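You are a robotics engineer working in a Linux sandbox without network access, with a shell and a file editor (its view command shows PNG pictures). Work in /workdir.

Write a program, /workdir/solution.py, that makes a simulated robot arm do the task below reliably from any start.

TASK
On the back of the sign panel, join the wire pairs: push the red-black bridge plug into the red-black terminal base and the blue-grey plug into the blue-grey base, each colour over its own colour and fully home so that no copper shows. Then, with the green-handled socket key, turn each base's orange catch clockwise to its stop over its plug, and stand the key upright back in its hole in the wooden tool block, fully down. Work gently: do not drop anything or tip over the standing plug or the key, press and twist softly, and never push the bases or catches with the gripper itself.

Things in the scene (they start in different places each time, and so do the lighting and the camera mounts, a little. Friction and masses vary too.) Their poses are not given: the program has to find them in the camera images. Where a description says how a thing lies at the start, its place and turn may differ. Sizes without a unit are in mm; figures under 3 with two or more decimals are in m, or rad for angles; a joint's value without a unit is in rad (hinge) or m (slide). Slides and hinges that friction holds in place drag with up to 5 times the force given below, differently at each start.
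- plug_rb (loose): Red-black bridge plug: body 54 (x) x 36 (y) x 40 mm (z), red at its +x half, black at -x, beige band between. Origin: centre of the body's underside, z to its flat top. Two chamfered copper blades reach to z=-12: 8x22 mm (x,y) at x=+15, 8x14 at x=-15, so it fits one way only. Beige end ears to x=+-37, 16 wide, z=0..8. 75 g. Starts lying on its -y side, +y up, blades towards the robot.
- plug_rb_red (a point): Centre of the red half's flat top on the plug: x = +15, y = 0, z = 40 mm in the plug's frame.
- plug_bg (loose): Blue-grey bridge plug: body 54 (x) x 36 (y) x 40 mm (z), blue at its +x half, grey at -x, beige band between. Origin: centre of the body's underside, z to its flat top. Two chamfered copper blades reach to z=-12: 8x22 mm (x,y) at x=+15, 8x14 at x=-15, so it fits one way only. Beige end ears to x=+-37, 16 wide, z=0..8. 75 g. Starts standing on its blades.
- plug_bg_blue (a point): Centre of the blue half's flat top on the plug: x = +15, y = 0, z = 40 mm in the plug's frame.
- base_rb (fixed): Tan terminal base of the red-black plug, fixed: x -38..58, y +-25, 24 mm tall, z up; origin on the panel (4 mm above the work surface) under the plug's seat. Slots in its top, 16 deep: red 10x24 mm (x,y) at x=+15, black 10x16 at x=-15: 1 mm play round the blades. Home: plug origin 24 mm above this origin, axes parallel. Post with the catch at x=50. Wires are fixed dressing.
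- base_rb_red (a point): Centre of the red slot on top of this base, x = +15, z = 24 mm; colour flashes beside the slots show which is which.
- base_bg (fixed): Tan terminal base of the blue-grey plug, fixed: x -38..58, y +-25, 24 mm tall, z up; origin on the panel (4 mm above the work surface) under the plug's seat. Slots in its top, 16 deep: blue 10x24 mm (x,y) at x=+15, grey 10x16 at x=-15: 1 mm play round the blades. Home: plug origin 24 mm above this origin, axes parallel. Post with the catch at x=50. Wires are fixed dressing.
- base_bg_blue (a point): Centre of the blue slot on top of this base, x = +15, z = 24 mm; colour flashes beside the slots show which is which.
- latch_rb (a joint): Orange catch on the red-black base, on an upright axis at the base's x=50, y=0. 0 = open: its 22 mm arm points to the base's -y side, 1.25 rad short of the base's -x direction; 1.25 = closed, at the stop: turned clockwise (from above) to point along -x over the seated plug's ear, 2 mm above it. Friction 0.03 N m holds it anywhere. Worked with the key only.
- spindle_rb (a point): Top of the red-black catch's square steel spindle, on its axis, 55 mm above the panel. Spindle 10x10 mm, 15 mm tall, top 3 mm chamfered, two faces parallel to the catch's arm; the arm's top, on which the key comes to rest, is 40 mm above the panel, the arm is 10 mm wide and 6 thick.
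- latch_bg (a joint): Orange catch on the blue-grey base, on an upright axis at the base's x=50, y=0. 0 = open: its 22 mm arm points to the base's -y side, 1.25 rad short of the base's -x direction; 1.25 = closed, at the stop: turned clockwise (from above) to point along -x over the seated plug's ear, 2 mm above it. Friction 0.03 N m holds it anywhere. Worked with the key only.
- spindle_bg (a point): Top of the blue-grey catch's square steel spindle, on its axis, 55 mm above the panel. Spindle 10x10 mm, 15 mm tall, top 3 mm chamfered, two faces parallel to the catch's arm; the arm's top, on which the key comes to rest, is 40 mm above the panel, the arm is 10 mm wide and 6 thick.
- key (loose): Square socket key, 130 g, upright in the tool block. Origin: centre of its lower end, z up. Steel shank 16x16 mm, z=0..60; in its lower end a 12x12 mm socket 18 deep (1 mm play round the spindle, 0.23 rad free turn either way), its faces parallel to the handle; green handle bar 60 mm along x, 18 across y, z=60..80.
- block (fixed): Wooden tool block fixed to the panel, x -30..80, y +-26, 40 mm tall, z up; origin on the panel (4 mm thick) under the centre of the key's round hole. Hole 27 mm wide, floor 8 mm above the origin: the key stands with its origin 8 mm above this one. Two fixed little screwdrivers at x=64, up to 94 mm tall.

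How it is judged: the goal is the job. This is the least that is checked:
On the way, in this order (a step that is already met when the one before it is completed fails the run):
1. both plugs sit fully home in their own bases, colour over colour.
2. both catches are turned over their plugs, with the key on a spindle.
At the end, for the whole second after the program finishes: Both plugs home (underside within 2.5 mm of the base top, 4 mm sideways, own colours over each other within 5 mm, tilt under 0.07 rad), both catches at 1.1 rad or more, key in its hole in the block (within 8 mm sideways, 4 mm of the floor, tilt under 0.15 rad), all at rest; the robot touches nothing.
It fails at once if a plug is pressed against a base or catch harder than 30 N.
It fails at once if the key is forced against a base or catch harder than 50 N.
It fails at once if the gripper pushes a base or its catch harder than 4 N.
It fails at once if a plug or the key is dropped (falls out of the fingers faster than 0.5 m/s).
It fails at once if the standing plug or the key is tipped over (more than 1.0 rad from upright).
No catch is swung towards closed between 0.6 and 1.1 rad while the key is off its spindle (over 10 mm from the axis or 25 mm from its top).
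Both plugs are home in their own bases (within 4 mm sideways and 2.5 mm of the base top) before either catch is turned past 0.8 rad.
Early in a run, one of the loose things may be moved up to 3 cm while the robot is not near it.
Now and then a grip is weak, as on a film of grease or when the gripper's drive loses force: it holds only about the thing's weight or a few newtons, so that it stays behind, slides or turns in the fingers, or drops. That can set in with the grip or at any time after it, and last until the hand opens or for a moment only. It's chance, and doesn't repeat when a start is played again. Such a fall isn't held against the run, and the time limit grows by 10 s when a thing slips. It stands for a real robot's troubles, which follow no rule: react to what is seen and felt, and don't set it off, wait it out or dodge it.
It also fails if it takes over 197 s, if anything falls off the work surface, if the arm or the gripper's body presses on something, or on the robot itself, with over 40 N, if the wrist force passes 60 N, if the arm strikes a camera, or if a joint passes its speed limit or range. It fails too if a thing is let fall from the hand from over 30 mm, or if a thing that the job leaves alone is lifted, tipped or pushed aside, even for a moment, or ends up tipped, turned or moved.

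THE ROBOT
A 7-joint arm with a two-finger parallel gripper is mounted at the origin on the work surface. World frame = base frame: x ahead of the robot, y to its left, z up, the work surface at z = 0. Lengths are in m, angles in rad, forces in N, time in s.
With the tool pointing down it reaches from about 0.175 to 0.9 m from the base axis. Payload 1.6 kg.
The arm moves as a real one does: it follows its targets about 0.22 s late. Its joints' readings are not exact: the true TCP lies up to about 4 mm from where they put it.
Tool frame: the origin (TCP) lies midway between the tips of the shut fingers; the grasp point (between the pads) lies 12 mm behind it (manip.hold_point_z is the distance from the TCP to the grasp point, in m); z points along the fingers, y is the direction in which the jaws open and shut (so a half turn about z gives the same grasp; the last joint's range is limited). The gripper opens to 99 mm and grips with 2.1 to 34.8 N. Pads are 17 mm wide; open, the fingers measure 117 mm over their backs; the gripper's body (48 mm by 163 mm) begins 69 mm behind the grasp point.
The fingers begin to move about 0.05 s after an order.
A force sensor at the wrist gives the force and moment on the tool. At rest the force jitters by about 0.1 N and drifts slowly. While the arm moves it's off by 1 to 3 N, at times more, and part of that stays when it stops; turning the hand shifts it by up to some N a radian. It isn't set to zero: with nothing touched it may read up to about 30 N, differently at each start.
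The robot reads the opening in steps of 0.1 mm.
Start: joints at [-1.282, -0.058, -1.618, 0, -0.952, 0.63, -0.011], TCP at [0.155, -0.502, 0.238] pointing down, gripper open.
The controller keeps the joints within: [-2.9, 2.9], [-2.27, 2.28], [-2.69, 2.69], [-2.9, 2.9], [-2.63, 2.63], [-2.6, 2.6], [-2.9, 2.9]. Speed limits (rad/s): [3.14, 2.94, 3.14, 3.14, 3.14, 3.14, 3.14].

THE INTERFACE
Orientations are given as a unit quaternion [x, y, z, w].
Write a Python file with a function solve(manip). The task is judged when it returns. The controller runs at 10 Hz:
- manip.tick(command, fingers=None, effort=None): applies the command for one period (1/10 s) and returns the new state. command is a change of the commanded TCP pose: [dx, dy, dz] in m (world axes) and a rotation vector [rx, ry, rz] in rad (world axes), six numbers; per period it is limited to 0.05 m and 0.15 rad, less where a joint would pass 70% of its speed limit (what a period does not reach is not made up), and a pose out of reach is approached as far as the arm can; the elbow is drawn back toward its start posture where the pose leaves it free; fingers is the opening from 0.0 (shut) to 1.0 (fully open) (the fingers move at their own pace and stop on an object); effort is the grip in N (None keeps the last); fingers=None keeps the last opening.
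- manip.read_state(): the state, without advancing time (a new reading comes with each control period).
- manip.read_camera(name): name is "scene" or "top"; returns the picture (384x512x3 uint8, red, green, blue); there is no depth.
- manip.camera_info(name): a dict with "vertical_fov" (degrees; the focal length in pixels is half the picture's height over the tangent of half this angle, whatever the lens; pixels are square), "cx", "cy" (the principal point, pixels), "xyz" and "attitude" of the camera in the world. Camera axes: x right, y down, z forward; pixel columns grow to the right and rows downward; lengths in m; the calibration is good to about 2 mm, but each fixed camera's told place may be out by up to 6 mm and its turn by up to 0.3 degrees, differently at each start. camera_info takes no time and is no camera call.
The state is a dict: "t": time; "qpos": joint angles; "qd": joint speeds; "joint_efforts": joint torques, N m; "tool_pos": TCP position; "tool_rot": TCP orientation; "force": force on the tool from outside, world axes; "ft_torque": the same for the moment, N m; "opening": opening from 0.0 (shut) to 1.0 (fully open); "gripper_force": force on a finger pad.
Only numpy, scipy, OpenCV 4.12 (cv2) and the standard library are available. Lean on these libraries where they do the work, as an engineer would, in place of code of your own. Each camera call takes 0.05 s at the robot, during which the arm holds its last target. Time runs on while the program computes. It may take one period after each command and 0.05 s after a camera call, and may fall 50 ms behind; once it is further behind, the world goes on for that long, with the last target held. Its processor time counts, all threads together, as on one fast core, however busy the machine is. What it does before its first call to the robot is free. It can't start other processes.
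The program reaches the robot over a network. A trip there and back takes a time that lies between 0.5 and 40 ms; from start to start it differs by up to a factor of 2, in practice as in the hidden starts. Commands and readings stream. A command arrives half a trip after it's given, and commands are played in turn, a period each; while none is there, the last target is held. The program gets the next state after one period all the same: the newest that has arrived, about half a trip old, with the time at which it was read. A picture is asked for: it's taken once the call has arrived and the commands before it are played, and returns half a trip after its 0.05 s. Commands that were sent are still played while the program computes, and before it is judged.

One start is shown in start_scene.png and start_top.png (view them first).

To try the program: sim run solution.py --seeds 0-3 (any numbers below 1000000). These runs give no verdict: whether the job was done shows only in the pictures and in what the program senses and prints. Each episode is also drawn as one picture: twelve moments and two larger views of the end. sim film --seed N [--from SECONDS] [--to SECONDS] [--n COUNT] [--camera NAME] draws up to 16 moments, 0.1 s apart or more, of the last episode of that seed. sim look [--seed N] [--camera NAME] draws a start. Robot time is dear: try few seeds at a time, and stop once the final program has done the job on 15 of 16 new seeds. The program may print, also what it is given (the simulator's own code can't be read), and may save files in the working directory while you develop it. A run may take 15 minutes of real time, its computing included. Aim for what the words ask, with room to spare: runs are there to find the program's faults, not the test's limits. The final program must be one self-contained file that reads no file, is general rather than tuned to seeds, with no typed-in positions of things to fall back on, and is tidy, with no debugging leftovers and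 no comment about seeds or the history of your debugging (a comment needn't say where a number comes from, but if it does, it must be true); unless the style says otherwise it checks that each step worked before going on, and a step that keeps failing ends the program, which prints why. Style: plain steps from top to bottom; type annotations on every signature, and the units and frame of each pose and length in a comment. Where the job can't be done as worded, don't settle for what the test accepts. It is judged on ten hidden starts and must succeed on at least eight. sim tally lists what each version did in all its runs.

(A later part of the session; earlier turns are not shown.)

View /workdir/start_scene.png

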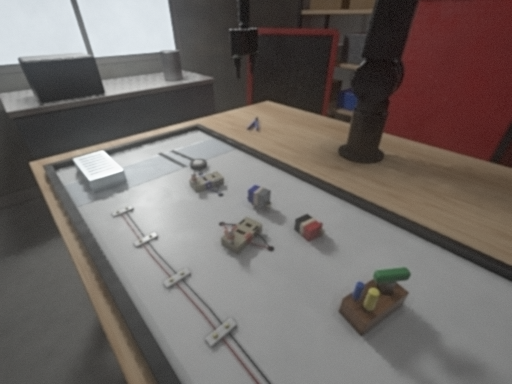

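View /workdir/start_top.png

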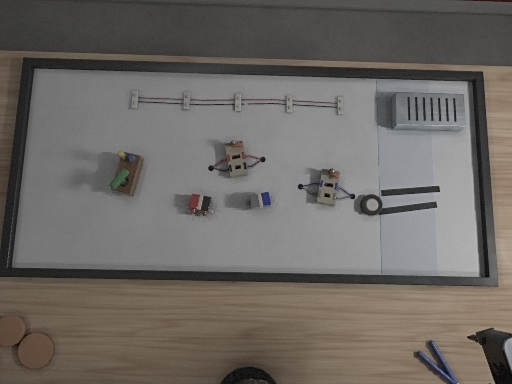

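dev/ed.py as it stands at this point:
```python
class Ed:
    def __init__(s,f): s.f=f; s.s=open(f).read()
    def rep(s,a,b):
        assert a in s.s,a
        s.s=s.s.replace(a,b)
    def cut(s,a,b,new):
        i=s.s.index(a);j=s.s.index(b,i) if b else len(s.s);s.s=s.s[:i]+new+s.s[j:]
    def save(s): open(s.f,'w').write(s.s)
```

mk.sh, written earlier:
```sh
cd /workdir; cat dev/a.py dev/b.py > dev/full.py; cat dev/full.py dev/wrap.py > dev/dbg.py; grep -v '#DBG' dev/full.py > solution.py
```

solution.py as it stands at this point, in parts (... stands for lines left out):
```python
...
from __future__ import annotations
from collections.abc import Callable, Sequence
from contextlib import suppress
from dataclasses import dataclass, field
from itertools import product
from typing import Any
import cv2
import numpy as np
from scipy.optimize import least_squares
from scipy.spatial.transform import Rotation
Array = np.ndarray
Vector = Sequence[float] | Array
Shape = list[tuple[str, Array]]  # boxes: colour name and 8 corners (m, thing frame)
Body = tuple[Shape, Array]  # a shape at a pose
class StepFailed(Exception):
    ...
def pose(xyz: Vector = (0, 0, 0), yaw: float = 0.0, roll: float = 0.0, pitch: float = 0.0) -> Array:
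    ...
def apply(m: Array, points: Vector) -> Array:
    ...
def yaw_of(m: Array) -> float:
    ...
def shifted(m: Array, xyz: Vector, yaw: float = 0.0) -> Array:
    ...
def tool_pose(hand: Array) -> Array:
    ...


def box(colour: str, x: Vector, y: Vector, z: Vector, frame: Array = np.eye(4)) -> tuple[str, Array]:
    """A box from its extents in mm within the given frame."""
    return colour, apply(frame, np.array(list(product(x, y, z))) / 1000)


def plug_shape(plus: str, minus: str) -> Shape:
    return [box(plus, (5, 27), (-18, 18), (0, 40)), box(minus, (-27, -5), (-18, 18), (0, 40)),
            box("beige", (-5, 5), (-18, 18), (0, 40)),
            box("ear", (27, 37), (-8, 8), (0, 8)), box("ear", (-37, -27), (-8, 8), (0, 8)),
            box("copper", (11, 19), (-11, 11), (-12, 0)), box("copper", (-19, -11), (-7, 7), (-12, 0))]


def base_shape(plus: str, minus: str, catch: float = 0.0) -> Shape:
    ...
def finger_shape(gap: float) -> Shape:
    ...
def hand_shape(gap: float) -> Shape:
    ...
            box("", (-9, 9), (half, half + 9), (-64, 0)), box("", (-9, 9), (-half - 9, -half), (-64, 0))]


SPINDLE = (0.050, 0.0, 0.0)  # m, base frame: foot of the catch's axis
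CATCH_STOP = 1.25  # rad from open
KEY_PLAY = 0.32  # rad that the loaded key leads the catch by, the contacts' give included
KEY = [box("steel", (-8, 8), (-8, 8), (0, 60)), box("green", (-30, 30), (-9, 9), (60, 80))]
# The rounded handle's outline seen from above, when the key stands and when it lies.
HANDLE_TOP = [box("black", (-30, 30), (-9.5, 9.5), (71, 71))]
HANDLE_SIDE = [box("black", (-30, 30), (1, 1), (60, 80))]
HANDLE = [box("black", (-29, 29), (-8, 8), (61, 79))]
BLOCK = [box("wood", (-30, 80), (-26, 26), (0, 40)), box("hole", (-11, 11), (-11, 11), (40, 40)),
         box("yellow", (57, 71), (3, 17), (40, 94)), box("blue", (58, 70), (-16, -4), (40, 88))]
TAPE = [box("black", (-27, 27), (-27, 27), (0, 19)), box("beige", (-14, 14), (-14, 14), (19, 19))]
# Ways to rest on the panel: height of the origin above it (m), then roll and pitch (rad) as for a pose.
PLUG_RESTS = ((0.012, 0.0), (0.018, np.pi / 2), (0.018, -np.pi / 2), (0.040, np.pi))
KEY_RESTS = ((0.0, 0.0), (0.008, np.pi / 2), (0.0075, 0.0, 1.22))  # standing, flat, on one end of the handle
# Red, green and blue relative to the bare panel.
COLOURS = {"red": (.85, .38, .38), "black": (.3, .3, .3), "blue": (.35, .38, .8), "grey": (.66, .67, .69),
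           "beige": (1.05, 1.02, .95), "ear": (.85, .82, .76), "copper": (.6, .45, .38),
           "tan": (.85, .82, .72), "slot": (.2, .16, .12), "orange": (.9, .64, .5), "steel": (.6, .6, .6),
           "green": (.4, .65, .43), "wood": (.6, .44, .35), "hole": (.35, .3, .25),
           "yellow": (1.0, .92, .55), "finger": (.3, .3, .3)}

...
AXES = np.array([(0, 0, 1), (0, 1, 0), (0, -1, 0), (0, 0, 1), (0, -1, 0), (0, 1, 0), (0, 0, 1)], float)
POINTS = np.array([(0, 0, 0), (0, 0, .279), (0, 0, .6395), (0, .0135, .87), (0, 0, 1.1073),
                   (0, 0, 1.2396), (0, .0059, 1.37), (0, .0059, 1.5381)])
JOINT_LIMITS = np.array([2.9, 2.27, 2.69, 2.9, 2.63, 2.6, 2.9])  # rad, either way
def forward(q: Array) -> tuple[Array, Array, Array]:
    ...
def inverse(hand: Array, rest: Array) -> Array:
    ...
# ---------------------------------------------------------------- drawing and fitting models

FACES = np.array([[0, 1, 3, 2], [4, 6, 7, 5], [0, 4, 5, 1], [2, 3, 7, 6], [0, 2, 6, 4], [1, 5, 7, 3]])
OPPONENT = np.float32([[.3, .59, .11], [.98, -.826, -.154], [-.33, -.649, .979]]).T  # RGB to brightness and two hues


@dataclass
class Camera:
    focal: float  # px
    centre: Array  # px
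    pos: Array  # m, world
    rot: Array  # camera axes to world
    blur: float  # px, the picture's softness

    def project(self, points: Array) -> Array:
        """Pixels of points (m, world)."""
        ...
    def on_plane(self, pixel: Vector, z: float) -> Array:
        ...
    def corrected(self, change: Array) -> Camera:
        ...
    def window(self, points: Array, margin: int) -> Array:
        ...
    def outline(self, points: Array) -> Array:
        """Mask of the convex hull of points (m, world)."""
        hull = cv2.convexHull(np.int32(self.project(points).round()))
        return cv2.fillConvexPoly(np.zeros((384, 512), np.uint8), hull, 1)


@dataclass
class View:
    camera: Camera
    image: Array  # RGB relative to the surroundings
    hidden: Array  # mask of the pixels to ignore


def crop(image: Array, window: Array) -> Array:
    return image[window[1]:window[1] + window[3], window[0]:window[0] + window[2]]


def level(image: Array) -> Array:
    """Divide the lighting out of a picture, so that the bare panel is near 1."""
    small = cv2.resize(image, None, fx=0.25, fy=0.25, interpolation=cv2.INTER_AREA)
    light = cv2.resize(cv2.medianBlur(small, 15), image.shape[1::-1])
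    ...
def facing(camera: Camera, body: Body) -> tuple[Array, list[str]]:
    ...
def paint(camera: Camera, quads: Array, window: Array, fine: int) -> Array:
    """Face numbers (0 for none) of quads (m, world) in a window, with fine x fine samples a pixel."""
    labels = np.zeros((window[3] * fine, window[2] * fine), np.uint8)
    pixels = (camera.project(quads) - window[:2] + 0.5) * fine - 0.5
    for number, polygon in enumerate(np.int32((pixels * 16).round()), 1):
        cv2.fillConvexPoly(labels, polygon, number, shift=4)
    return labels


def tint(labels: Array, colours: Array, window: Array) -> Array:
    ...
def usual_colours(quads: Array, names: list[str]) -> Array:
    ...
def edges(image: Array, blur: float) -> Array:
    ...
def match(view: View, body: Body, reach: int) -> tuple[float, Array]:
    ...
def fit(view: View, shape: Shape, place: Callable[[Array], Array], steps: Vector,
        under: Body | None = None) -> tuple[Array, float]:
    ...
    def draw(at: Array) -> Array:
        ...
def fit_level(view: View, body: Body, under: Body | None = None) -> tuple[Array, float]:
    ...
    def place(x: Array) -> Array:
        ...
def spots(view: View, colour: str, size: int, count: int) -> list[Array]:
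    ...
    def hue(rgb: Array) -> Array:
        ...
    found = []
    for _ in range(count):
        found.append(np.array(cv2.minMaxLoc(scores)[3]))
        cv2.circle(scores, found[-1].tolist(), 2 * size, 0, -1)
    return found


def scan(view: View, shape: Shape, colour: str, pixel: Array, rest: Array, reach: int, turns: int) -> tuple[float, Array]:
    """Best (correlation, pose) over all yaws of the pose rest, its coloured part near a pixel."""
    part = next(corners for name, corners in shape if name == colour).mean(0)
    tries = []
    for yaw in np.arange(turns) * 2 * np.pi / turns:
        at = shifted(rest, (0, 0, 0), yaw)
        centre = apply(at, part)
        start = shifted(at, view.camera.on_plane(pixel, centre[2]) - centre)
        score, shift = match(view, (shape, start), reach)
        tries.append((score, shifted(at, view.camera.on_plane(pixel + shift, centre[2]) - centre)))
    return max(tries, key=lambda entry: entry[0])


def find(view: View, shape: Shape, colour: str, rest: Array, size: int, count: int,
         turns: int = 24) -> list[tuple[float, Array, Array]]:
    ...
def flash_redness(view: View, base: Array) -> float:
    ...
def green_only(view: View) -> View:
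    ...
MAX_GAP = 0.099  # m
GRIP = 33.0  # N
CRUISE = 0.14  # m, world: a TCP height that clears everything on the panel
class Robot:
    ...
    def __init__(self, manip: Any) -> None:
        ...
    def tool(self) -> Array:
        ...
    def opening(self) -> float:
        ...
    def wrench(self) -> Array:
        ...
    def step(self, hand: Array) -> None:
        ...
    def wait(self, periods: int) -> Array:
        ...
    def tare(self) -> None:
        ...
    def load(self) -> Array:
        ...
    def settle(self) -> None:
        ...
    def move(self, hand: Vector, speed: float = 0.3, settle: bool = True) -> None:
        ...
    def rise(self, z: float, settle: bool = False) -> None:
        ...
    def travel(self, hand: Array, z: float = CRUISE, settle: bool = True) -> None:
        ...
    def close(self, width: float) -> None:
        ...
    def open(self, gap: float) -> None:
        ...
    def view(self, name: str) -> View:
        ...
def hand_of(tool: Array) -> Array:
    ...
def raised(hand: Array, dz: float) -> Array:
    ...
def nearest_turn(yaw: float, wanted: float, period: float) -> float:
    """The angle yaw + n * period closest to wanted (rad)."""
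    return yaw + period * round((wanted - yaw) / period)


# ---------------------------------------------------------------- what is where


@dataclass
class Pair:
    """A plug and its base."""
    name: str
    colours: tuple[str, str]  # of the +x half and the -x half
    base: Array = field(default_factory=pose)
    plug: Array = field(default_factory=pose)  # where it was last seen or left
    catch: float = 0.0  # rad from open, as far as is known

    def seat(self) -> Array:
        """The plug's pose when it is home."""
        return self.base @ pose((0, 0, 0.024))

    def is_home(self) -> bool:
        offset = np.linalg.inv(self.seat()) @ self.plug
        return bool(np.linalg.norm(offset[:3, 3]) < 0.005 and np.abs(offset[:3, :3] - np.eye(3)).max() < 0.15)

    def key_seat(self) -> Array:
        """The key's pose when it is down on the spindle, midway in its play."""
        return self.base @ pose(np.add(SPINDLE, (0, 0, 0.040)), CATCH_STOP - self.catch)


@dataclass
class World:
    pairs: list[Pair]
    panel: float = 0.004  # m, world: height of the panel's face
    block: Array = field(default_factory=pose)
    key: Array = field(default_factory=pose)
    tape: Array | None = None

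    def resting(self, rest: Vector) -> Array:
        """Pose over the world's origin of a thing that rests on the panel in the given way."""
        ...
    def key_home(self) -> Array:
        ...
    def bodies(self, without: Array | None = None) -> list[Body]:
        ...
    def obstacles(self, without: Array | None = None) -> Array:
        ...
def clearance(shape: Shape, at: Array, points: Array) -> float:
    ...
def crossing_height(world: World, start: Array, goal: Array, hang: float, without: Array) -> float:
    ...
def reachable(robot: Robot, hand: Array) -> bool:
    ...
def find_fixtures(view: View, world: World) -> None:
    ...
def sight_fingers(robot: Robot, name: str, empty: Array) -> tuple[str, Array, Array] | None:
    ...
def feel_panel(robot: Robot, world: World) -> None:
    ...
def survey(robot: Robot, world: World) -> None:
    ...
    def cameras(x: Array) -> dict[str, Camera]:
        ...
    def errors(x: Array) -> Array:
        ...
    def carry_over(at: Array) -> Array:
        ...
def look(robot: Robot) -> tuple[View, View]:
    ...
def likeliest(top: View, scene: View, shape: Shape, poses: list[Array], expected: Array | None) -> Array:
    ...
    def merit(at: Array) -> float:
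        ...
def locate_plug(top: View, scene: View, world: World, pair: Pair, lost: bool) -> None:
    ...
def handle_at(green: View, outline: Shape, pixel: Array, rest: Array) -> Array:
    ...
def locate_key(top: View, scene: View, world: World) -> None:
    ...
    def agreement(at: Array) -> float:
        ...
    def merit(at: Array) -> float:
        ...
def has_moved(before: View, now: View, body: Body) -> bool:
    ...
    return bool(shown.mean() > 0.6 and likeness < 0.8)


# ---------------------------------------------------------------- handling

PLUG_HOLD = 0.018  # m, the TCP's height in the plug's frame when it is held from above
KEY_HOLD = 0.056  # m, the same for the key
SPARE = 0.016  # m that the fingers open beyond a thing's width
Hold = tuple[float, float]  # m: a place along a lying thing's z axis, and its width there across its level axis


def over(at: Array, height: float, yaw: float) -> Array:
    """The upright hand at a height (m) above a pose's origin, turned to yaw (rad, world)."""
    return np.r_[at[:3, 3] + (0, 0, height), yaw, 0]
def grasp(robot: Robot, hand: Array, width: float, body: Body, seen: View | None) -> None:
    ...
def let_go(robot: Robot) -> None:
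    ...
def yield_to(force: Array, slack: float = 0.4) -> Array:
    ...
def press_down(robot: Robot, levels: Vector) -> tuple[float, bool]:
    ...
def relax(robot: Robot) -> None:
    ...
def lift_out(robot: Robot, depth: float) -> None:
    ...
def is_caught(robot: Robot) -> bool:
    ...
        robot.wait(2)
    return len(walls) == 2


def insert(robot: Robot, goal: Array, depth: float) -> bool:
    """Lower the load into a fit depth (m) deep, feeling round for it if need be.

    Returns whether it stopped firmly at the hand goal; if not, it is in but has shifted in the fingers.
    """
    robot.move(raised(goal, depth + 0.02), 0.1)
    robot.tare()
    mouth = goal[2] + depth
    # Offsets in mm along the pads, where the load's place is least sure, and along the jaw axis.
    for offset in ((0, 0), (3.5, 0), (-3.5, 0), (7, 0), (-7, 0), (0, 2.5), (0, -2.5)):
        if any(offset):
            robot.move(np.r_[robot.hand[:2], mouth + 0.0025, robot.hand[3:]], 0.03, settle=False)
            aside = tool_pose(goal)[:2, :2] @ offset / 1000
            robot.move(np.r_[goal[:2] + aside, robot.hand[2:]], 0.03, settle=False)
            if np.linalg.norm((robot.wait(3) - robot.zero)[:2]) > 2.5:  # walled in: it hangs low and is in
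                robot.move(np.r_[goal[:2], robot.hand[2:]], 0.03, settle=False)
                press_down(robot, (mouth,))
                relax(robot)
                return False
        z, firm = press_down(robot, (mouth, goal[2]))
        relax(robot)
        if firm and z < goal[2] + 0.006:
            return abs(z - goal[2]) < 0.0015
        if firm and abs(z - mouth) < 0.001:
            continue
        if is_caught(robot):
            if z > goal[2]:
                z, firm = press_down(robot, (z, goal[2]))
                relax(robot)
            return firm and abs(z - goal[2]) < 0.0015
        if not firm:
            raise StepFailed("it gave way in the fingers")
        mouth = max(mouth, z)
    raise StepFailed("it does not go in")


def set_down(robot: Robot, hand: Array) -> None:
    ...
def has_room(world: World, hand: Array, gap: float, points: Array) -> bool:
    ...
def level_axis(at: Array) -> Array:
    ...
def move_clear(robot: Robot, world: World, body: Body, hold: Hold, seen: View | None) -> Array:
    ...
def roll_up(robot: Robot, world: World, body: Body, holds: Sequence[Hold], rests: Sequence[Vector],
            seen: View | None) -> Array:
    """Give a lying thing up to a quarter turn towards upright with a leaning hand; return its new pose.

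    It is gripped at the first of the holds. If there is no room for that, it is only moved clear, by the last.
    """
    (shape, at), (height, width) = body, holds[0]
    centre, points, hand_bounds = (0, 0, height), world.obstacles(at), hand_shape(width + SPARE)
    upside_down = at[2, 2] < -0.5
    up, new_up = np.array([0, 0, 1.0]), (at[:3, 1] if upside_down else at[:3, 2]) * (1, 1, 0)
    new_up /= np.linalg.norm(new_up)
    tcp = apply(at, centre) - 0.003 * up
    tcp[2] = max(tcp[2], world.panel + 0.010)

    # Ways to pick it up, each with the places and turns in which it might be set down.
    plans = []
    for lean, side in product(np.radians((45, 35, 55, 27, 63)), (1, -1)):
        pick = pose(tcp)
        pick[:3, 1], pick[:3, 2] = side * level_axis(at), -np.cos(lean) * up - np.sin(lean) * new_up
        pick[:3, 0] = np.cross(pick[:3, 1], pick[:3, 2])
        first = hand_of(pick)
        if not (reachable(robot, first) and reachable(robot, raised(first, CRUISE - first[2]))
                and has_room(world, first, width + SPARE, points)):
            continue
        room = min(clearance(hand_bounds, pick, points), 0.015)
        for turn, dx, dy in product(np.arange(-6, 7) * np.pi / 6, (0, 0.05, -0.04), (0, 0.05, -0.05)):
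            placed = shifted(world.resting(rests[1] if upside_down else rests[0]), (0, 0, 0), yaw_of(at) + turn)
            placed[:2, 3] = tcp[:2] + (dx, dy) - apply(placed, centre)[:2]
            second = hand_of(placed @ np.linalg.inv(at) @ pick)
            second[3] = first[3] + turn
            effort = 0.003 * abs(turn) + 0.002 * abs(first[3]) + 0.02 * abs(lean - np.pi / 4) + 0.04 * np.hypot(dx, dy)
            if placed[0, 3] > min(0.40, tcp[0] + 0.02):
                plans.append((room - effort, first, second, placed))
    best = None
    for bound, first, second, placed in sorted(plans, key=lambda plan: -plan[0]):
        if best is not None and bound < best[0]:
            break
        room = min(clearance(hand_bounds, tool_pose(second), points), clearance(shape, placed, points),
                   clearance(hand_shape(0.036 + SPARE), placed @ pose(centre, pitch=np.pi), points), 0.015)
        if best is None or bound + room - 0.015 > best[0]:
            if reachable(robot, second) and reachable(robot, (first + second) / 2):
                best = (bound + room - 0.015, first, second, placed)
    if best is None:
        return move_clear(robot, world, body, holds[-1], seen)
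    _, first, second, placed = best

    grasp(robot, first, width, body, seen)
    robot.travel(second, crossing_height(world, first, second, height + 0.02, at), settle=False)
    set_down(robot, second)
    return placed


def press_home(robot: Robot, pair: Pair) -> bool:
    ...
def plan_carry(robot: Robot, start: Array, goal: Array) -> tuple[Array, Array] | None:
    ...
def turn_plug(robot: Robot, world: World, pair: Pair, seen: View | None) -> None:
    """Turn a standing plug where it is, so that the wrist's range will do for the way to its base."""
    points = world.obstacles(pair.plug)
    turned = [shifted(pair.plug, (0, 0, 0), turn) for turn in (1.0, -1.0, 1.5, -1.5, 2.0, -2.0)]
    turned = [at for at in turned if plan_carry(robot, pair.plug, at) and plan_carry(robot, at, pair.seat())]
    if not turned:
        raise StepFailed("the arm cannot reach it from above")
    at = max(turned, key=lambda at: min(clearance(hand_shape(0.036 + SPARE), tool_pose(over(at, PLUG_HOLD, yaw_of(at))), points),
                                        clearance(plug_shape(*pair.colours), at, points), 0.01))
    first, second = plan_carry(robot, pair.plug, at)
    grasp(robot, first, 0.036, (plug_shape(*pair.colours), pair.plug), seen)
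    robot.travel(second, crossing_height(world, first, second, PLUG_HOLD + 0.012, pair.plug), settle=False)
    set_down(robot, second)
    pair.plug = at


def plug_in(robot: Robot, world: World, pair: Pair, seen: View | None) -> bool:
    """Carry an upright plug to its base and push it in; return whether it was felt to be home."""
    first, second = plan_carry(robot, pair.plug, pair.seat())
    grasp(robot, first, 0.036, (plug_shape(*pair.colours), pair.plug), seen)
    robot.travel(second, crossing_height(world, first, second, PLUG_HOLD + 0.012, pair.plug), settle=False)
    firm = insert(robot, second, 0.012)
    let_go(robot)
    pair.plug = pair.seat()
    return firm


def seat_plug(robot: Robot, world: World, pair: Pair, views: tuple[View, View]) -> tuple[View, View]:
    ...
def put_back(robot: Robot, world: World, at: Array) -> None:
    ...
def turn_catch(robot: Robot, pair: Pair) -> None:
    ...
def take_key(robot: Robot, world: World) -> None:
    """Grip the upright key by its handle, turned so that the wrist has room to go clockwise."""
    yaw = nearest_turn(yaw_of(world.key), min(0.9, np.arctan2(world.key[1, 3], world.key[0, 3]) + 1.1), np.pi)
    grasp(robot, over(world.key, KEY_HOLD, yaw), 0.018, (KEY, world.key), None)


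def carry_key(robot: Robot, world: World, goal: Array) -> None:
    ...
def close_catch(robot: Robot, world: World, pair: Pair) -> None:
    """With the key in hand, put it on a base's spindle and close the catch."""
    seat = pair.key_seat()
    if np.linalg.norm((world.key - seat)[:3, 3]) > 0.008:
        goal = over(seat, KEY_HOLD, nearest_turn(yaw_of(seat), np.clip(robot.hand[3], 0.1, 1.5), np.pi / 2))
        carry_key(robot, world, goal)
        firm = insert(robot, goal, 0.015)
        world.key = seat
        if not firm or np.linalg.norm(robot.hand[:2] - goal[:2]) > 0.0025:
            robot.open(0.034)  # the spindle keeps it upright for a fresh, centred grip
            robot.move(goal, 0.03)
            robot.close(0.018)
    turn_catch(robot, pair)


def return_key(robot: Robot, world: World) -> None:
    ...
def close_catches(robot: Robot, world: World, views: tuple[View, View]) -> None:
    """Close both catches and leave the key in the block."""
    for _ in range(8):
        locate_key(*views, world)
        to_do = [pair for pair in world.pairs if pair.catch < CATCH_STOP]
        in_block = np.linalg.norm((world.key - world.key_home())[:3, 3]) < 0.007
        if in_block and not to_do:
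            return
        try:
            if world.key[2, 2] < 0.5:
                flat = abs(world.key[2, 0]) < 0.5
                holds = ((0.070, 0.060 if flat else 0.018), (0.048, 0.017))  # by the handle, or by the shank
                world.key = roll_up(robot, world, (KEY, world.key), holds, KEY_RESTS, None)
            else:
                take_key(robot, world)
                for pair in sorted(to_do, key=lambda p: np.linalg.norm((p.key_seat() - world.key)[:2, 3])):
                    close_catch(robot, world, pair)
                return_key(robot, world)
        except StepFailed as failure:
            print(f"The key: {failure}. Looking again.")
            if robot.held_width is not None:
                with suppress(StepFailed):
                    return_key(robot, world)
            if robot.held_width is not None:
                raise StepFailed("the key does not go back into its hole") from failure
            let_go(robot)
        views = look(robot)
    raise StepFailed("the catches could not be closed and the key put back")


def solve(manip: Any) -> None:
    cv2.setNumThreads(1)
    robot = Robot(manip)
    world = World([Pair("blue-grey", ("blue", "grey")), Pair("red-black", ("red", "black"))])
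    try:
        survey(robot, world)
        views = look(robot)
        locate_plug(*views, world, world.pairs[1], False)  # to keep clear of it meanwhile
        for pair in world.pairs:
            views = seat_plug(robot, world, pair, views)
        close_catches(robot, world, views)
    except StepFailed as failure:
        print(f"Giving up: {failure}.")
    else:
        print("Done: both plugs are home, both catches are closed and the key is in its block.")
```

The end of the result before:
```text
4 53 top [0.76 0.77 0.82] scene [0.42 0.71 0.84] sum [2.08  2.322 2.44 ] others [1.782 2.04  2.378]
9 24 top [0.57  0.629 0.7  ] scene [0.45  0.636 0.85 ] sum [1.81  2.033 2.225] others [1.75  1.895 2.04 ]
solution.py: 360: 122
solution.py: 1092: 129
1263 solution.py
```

```bash
cd /workdir && cat > /tmp/e.py <<'EOF'
import sys; sys.path.insert(0,'dev')
from ed import Ed
e=Ed('dev/a.py')
e.rep('''def scan(view: View, shape: Shape, colour: str, pixel: Array, rest: Array, reach: int, turns: int) -> tuple[float, Array]:
    """Best (correlation, pose) over all yaws of the pose rest, its coloured part near a pixel."""''','''def scan(view: View, shape: Shape, colour: str, pixel: Array, rest: Array, reach: int,
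         turns: int) -> tuple[float, Array]:
    """Best (correlation, pose) over turns yaws of the pose rest, its coloured part within reach px of a pixel."""''')
e.rep('''def plug_shape(plus: str, minus: str) -> Shape:
''','''def plug_shape(plus: str, minus: str) -> Shape:
    """A bridge plug with the given colours on its +x and -x halves."""
''')
e.rep('''class Camera:
''','''class Camera:
    """A pinhole camera."""
''')
e.rep('''class View:
''','''class View:
    """A picture and the camera that took it."""
''')
e.rep('''def crop(image: Array, window: Array) -> Array:
''','''def crop(image: Array, window: Array) -> Array:
    """The part of an image in a window [column, row, width, height] (px)."""
''')
e.rep('''"""Face numbers (0 for none) of quads (m, world) in a window, with''','''"""Face numbers (0 for none) of quads (m, world) in a window (px), with''')
e.rep('''# Red, green and blue relative''','''# Red, green and blue relative''')
e.rep('''HANDLE_TOP = ''','''HANDLE_TOP = ''')
e.rep('''# The rounded handle's outline seen from above, when the key stands and when it lies.
''','''# The rounded handle as green_only shows it: from above when the key stands, when it lies flat, and from anywhere.
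''')
e.save()
e=Ed('dev/b.py')
e.rep('''    at = max(turned, key=lambda at: min(clearance(hand_shape(0.036 + SPARE), tool_pose(over(at, PLUG_HOLD, yaw_of(at))), points),
                                        clearance(plug_shape(*pair.colours), at, points), 0.01))
''','''    shape, hand_bounds = plug_shape(*pair.colours), hand_shape(PLUG_WIDTH + SPARE)
    at = max(turned, key=lambda at: min(clearance(hand_bounds, tool_pose(over(at, PLUG_HOLD, yaw_of(at))), points),
                                        clearance(shape, at, points), 0.01))
''')
e.rep('''    first, second = plan_carry(robot, pair.plug, at)
    grasp(robot, first, 0.036, (plug_shape(*pair.colours), pair.plug), seen)''','''    first, second = plan_carry(robot, pair.plug, at)
    grasp(robot, first, PLUG_WIDTH, (shape, pair.plug), seen)''')
e.rep("grasp(robot, first, 0.036,","grasp(robot, first, PLUG_WIDTH,")
e.rep('''        room = min(clearance(hand_bounds, tool_pose(second), points), clearance(shape, placed, points),
                   clearance(hand_shape(0.036 + SPARE), placed''','''        room = min(clearance(hand_bounds, tool_pose(second), points), clearance(shape, placed, points),
                   clearance(hand_shape(PLUG_WIDTH + SPARE), placed''')
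e.rep('''SPARE = 0.016''','''PLUG_WIDTH, KEY_WIDTH = 0.036, 0.018  # m between the pads when they are held so
SPARE = 0.016''')
e.rep("KEY_HOLD, yaw), 0.018,","KEY_HOLD, yaw), KEY_WIDTH,")
e.rep("robot.open(0.034)","robot.open(KEY_WIDTH + SPARE)")
e.rep("robot.close(0.018)","robot.close(KEY_WIDTH)")
e.rep("0.060 if flat else 0.018","0.060 if flat else KEY_WIDTH")
e.rep('''class World:
''','''class World:
    """Where everything was last seen or left; block, key and tape are poses."""
''')
e.rep('''    base: Array = field(default_factory=pose)
    plug: Array = field(default_factory=pose)  # where it was last seen or left''','''    base: Array = field(default_factory=pose)  # pose
    plug: Array = field(default_factory=pose)  # pose, where it was last seen or left''')
e.rep('''    def is_home(self) -> bool:
''','''    def is_home(self) -> bool:
        """Whether the plug was last seen or left in its seat, the right way round."""
''')
e.rep('''def solve(manip: Any) -> None:
''','''def solve(manip: Any) -> None:
    """Do the whole job, and print how it ended."""
''')
e.rep('''    """Returns whether''','''    """Returns whether''') if 0 else None
e.rep("Returns whether it stopped firmly at the hand goal; if not, it is in but has shifted in the fingers.","Returns whether it stopped firmly at the hand goal; if not, it is in, but has shifted in the fingers.")
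e.save()
EOF
python3 /tmp/e.py; sh dev/mk.sh; awk 'length>120{print FILENAME": "FNR": "length}' solution.py; python3 -m pyflakes solution.py; python3 - <<'EOF'
import ast
t=ast.parse(open('/workdir/solution.py').read())
for n in ast.walk(t):
    if isinstance(n,ast.FunctionDef):
        if n.returns is None or any(a.annotation is None and a.arg!='self' for a in n.args.args): print('unannotated',n.name)
src=open('/workdir/solution.py').read()
import re
for n in t.body:
    names=[n.name] if isinstance(n,(ast.FunctionDef,ast.ClassDef)) else [x.id for tg in getattr(n,'targets',[]) for x in ast.walk(tg) if isinstance(x,ast.Name)]
    for k in names:
        if len(re.findall(r'\b'+k+r'\b',src))<2: print('unused',k)
EOF
grep -n "print(\|seed\|DBG" solution.py; sim run solution.py --seeds 100-103 | tee dev/final_a.txt
```

```text
1145:            print(f"The {pair.name} plug: {failure}. Looking again.")
1247:            print(f"The key: {failure}. Looking again.")
1271:        print(f"Giving up: {failure}.")
1273:        print("Done: both plugs are home, both catches are closed and the key is in its block.")
seed 100: ran (149.41 s, 9.88 s of it while the program computed)
  peaks (forces smoothed over 0.04 s; joint_speed as a share of its limit): {'wrist_N': 8.65, 'joint_speed': 0.52}
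  printed:
    Done: both plugs are home, both catches are closed and the key is in its block.
seed 101: ran (139.99 s, 9.29 s of it while the program computed)
  peaks (forces smoothed over 0.04 s; joint_speed as a share of its limit): {'wrist_N': 8.36, 'joint_speed': 0.54}
  printed:
    Done: both plugs are home, both catches are closed and the key is in its block.
seed 102: ran (132.14 s, 8.11 s of it while the program computed)
  peaks (forces smoothed over 0.04 s; joint_speed as a share of its limit): {'wrist_N': 7.64, 'joint_speed': 0.53}
  printed:
    Done: both plugs are home, both catches are closed and the key is in its block.
seed 103: ran (135.2 s, 8.33 s of it while the program computed)
  peaks (forces smoothed over 0.04 s; joint_speed as a share of its limit): {'wrist_N': 7.83, 'joint_speed': 0.52}
  printed:
    Done: both plugs are home, both catches are closed and the key is in its block.
seed 100 drawn, picture: /workdir/pics/film_58_100.png
seed 101 drawn, picture: /workdir/pics/film_58_101.png
seed 102 drawn, picture: /workdir/pics/film_58_102.png
seed 103 drawn, picture: /workdir/pics/film_58_103.png
4 run
```

View /workdir/pics/film_58_100.png

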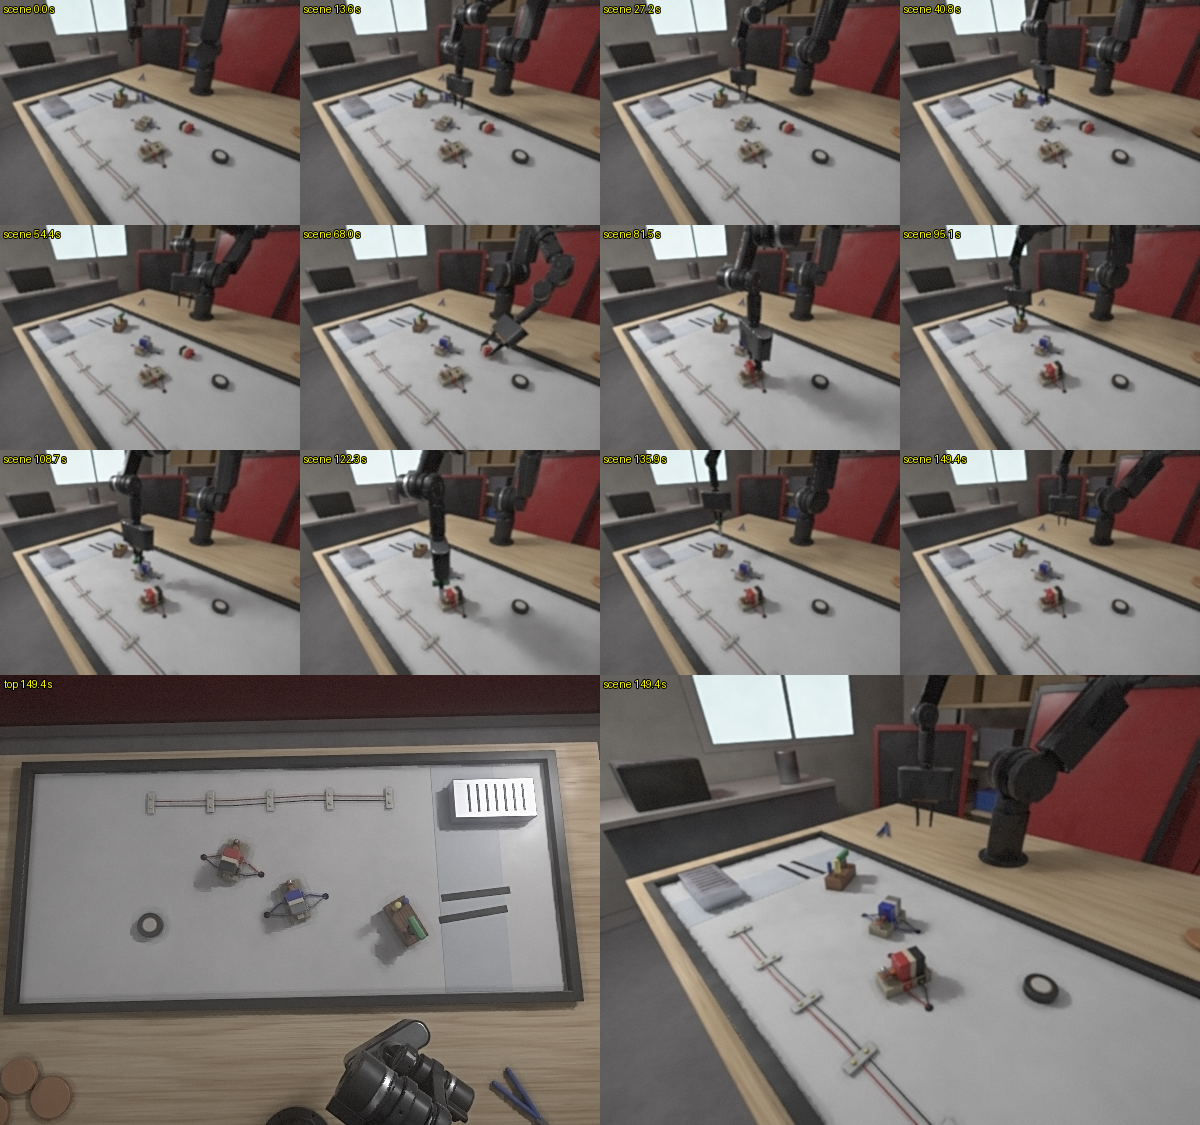

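```bash
cd /workdir && sim run solution.py --seeds 104-107 | tee dev/final_b.txt | grep -v drawn
cat > dev/fin2.py <<'EOF'
import sys,re;sys.path.insert(0,'.')
import cv2,numpy as np
rows=[]
for seed,f in re.findall(r'seed (\d+) drawn, picture: (\S+)',''.join(open(f).read() for f in sys.argv[1:])):
    im=cv2.imread(f)[675:];row=[]
    for v,(y0,y1,x0,x1),r in ((im[:,:600],(140,315,50,520),28),(im[:,600:],(175,420,100,560),38)):
        b,g,rr=np.float32(v).transpose(2,0,1);s=b+g+rr+20
        for sc in ((rr-g)/s-2*abs(g-b)/s,(b-np.maximum(g,rr))/s,(g-np.maximum(b,rr))/s):
            m=np.zeros_like(sc);m[y0:y1,x0:x1]=1
            if r==38:
                m[:]=0;cv2.fillConvexPoly(m,np.int32([(200,150),(600,330),(600,450),(300,450),(80,220)]),1)
            x,y=cv2.minMaxLoc(cv2.blur(sc,(9,9))*m)[3]
            row.append(cv2.resize(cv2.getRectSubPix(v,(2*r,2*r),(x,y)),(230,230),interpolation=cv2.INTER_CUBIC))
    z=np.uint8(np.clip(np.hstack(row)*1.3,0,255));cv2.putText(z,seed,(3,20),0,.7,(0,255,255),2);rows.append(z)
cv2.imwrite('dev/z.png',np.vstack(rows))
EOF
python3 dev/fin2.py dev/final_a.txt dev/final_b.txt
```

View /workdir/dev/z.png

```text
seed 104: ran (136.47 s, 9.38 s of it while the program computed)
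  peaks (forces smoothed over 0.04 s; joint_speed as a share of its limit): {'wrist_N': 7.37, 'joint_speed': 0.47}
  printed:
    Done: both plugs are home, both catches are closed and the key is in its block.
seed 105: ran (149.33 s, 11.45 s of it while the program computed)
  peaks (forces smoothed over 0.04 s; joint_speed as a share of its limit): {'wrist_N': 8.53, 'joint_speed': 0.51}
  printed:
    Done: both plugs are home, both catches are closed and the key is in its block.
seed 106: ran (132.06 s, 10.05 s of it while the program computed)
  peaks (forces smoothed over 0.04 s; joint_speed as a share of its limit): {'wrist_N': 8.86, 'joint_speed': 0.53}
  printed:
    Done: both plugs are home, both catches are closed and the key is in its block.
seed 107: ran (129.02 s, 9.25 s of it while the program computed)
  peaks (forces smoothed over 0.04 s; joint_speed as a share of its limit): {'wrist_N': 6.64, 'joint_speed': 0.49}
  printed:
    Done: both plugs are home, both catches are closed and the key is in its block.
4 run
```

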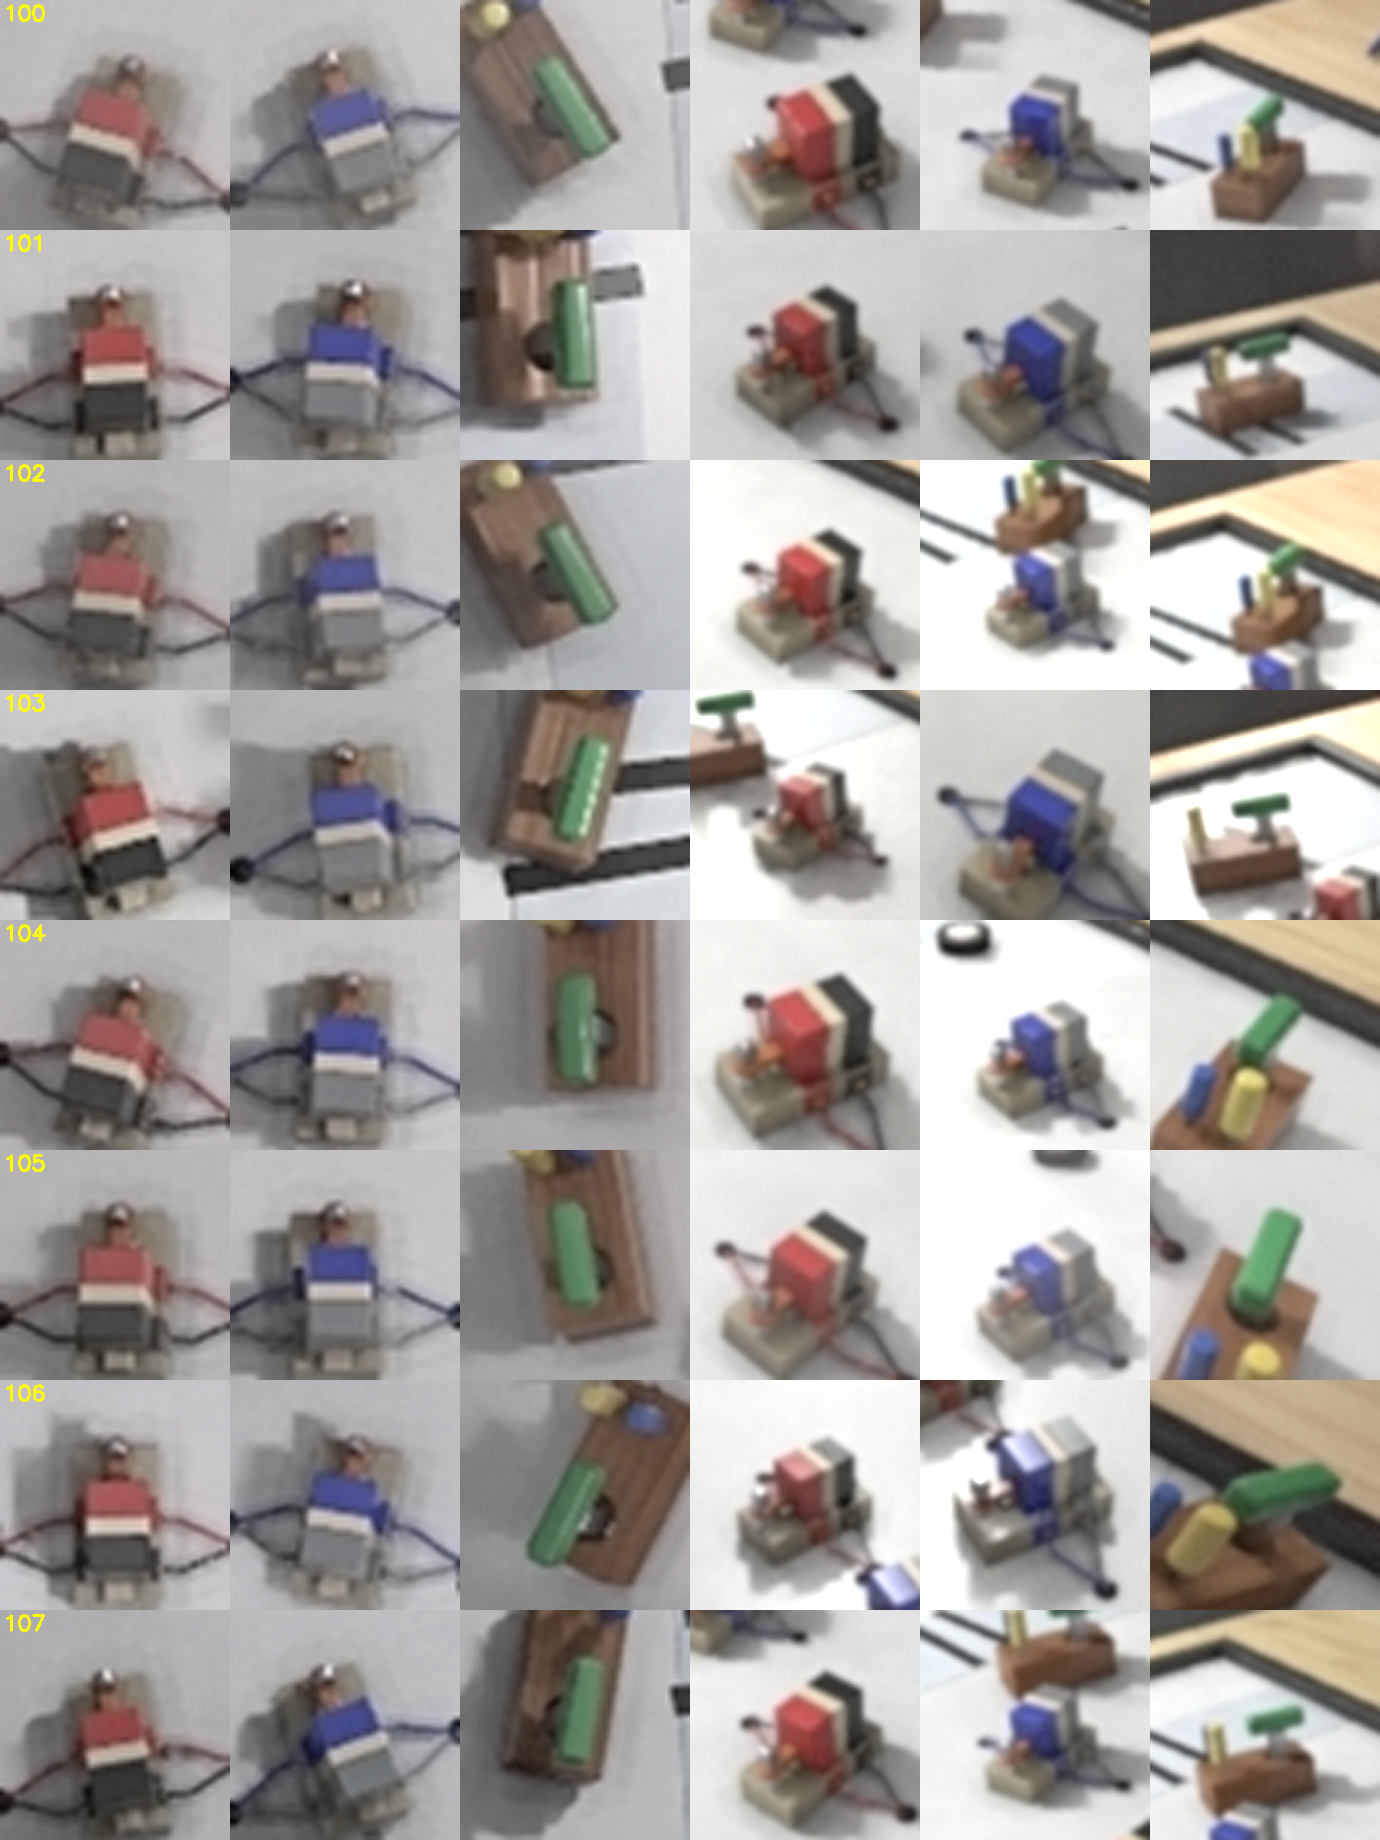

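```bash
cd /workdir && sim run solution.py --seeds 108-111 | tee dev/final_c.txt | grep -v drawn
```

```text
seed 108: ran (128.1 s, 6.88 s of it while the program computed)
  peaks (forces smoothed over 0.04 s; joint_speed as a share of its limit): {'wrist_N': 7.21, 'joint_speed': 0.52}
  printed:
    Done: both plugs are home, both catches are closed and the key is in its block.
seed 109: ran (141.57 s, 8.31 s of it while the program computed)
  peaks (forces smoothed over 0.04 s; joint_speed as a share of its limit): {'wrist_N': 7.19, 'joint_speed': 0.53}
  printed:
    Done: both plugs are home, both catches are closed and the key is in its block.
seed 110: ran (142.98 s, 10.12 s of it while the program computed)
  peaks (forces smoothed over 0.04 s; joint_speed as a share of its limit): {'wrist_N': 7.47, 'joint_speed': 0.54}
  printed:
    The key: it slipped in the fingers. Looking again.
    Done: both plugs are home, both catches are closed and the key is in its block.
seed 111: ran (131.57 s, 9.28 s of it while the program computed)
  peaks (forces smoothed over 0.04 s; joint_speed as a share of its limit): {'wrist_N': 7.08, 'joint_speed': 0.52}
  printed:
    Done: both plugs are home, both catches are closed and the key is in its block.
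4 run
```

```bash
cd /workdir && sim run solution.py --seeds 112-115 | tee dev/final_d.txt | grep -v drawn; python3 dev/fin2.py dev/final_c.txt dev/final_d.txt; sim tally | tail -6
```

View /workdir/dev/z.png

```text
seed 112: ran (137.13 s, 8.12 s of it while the program computed)
  peaks (forces smoothed over 0.04 s; joint_speed as a share of its limit): {'wrist_N': 8.27, 'joint_speed': 0.5}
  printed:
    Done: both plugs are home, both catches are closed and the key is in its block.
seed 113: ran (136.4 s, 7.38 s of it while the program computed)
  peaks (forces smoothed over 0.04 s; joint_speed as a share of its limit): {'wrist_N': 7.78, 'joint_speed': 0.53}
  printed:
    The key: it slipped in the fingers. Looking again.
    Done: both plugs are home, both catches are closed and the key is in its block.
seed 114: ran (129.97 s, 8.87 s of it while the program computed)
  peaks (forces smoothed over 0.04 s; joint_speed as a share of its limit): {'wrist_N': 7.13, 'joint_speed': 0.53}
  printed:
    Done: both plugs are home, both catches are closed and the key is in its block.
seed 115: ran (170.79 s, 9.39 s of it while the program computed)
  peaks (forces smoothed over 0.04 s; joint_speed as a share of its limit): {'wrist_N': 7.12, 'joint_speed': 0.53}
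  printed:
    The blue-grey plug: it gave way in the fingers. Looking again.
    Done: both plugs are home, both catches are closed and the key is in its block.
4 run
version 12, dev/dbg.py: 4 runs, on seeds 7,10-12; peak wrist force 8 N, highest fall 0 mm, largest shift of a thing to be left alone 0 mm
version 13, dev/drop_key.py: 1 runs, on seeds 10; peak wrist force 26 N, highest fall 84 mm, largest shift of a thing to be left alone 0 mm
version 14, dev/drop_plug.py: 1 runs, on seeds 1; peak wrist force 10 N, highest fall 53 mm, largest shift of a thing to be left alone 0 mm
version 15, dev/drop_key.py: 2 runs, on seeds 3,10; peak wrist force 60 N, highest fall 84 mm, largest shift of a thing to be left alone 0 mm
version 16, dev/drop_key.py: 2 runs, on seeds 3,6; peak wrist force 7 N, highest fall 74 mm, largest shift of a thing to be left alone 0 mm
version 17, solution.py as it stands: 16 runs, on seeds 100-115; peak wrist force 9 N, highest fall 4 mm, largest shift of a thing to be left alone 0 mm
```

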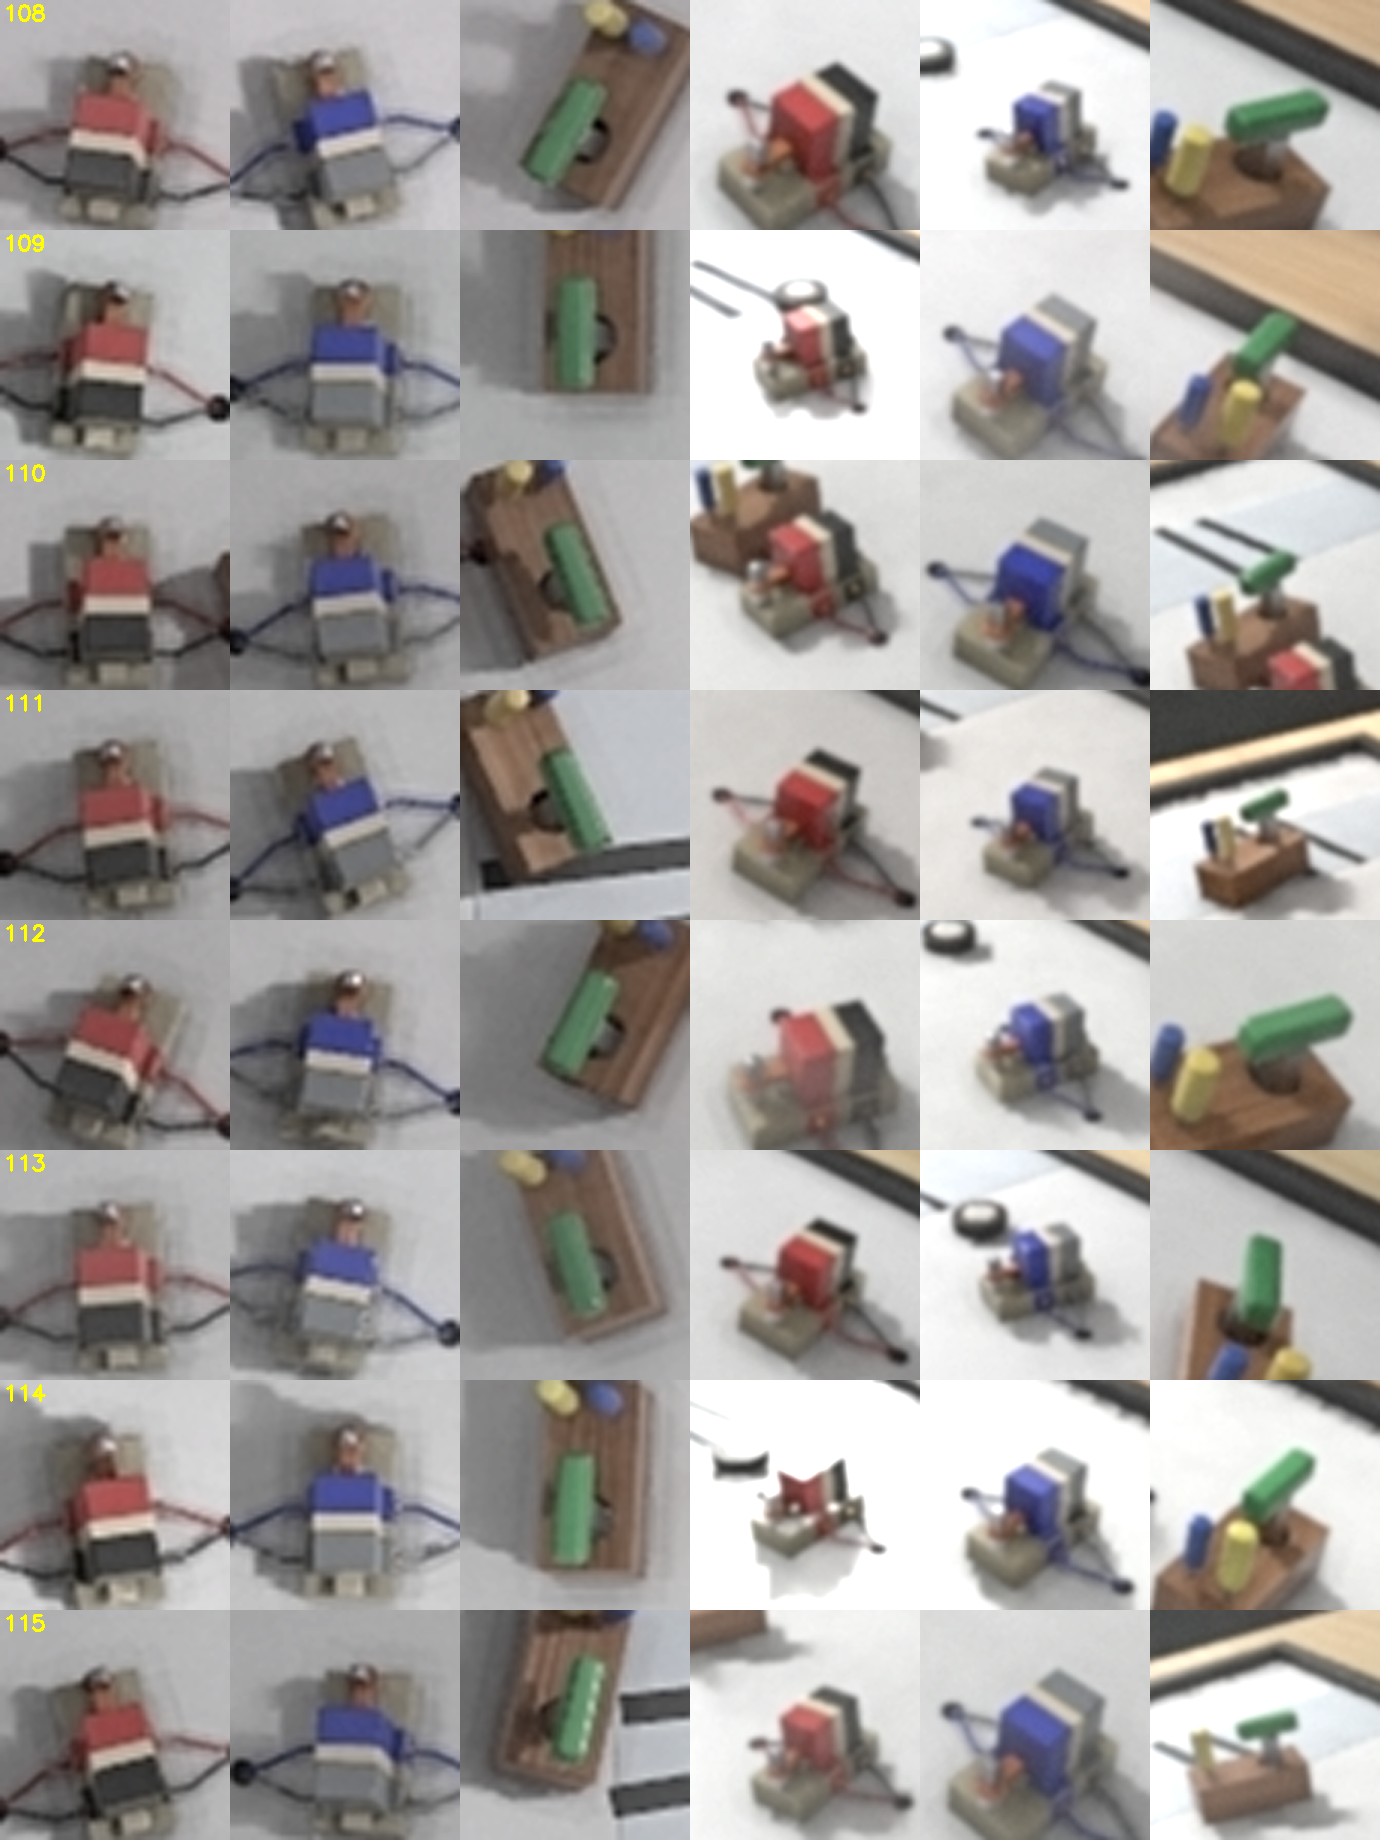

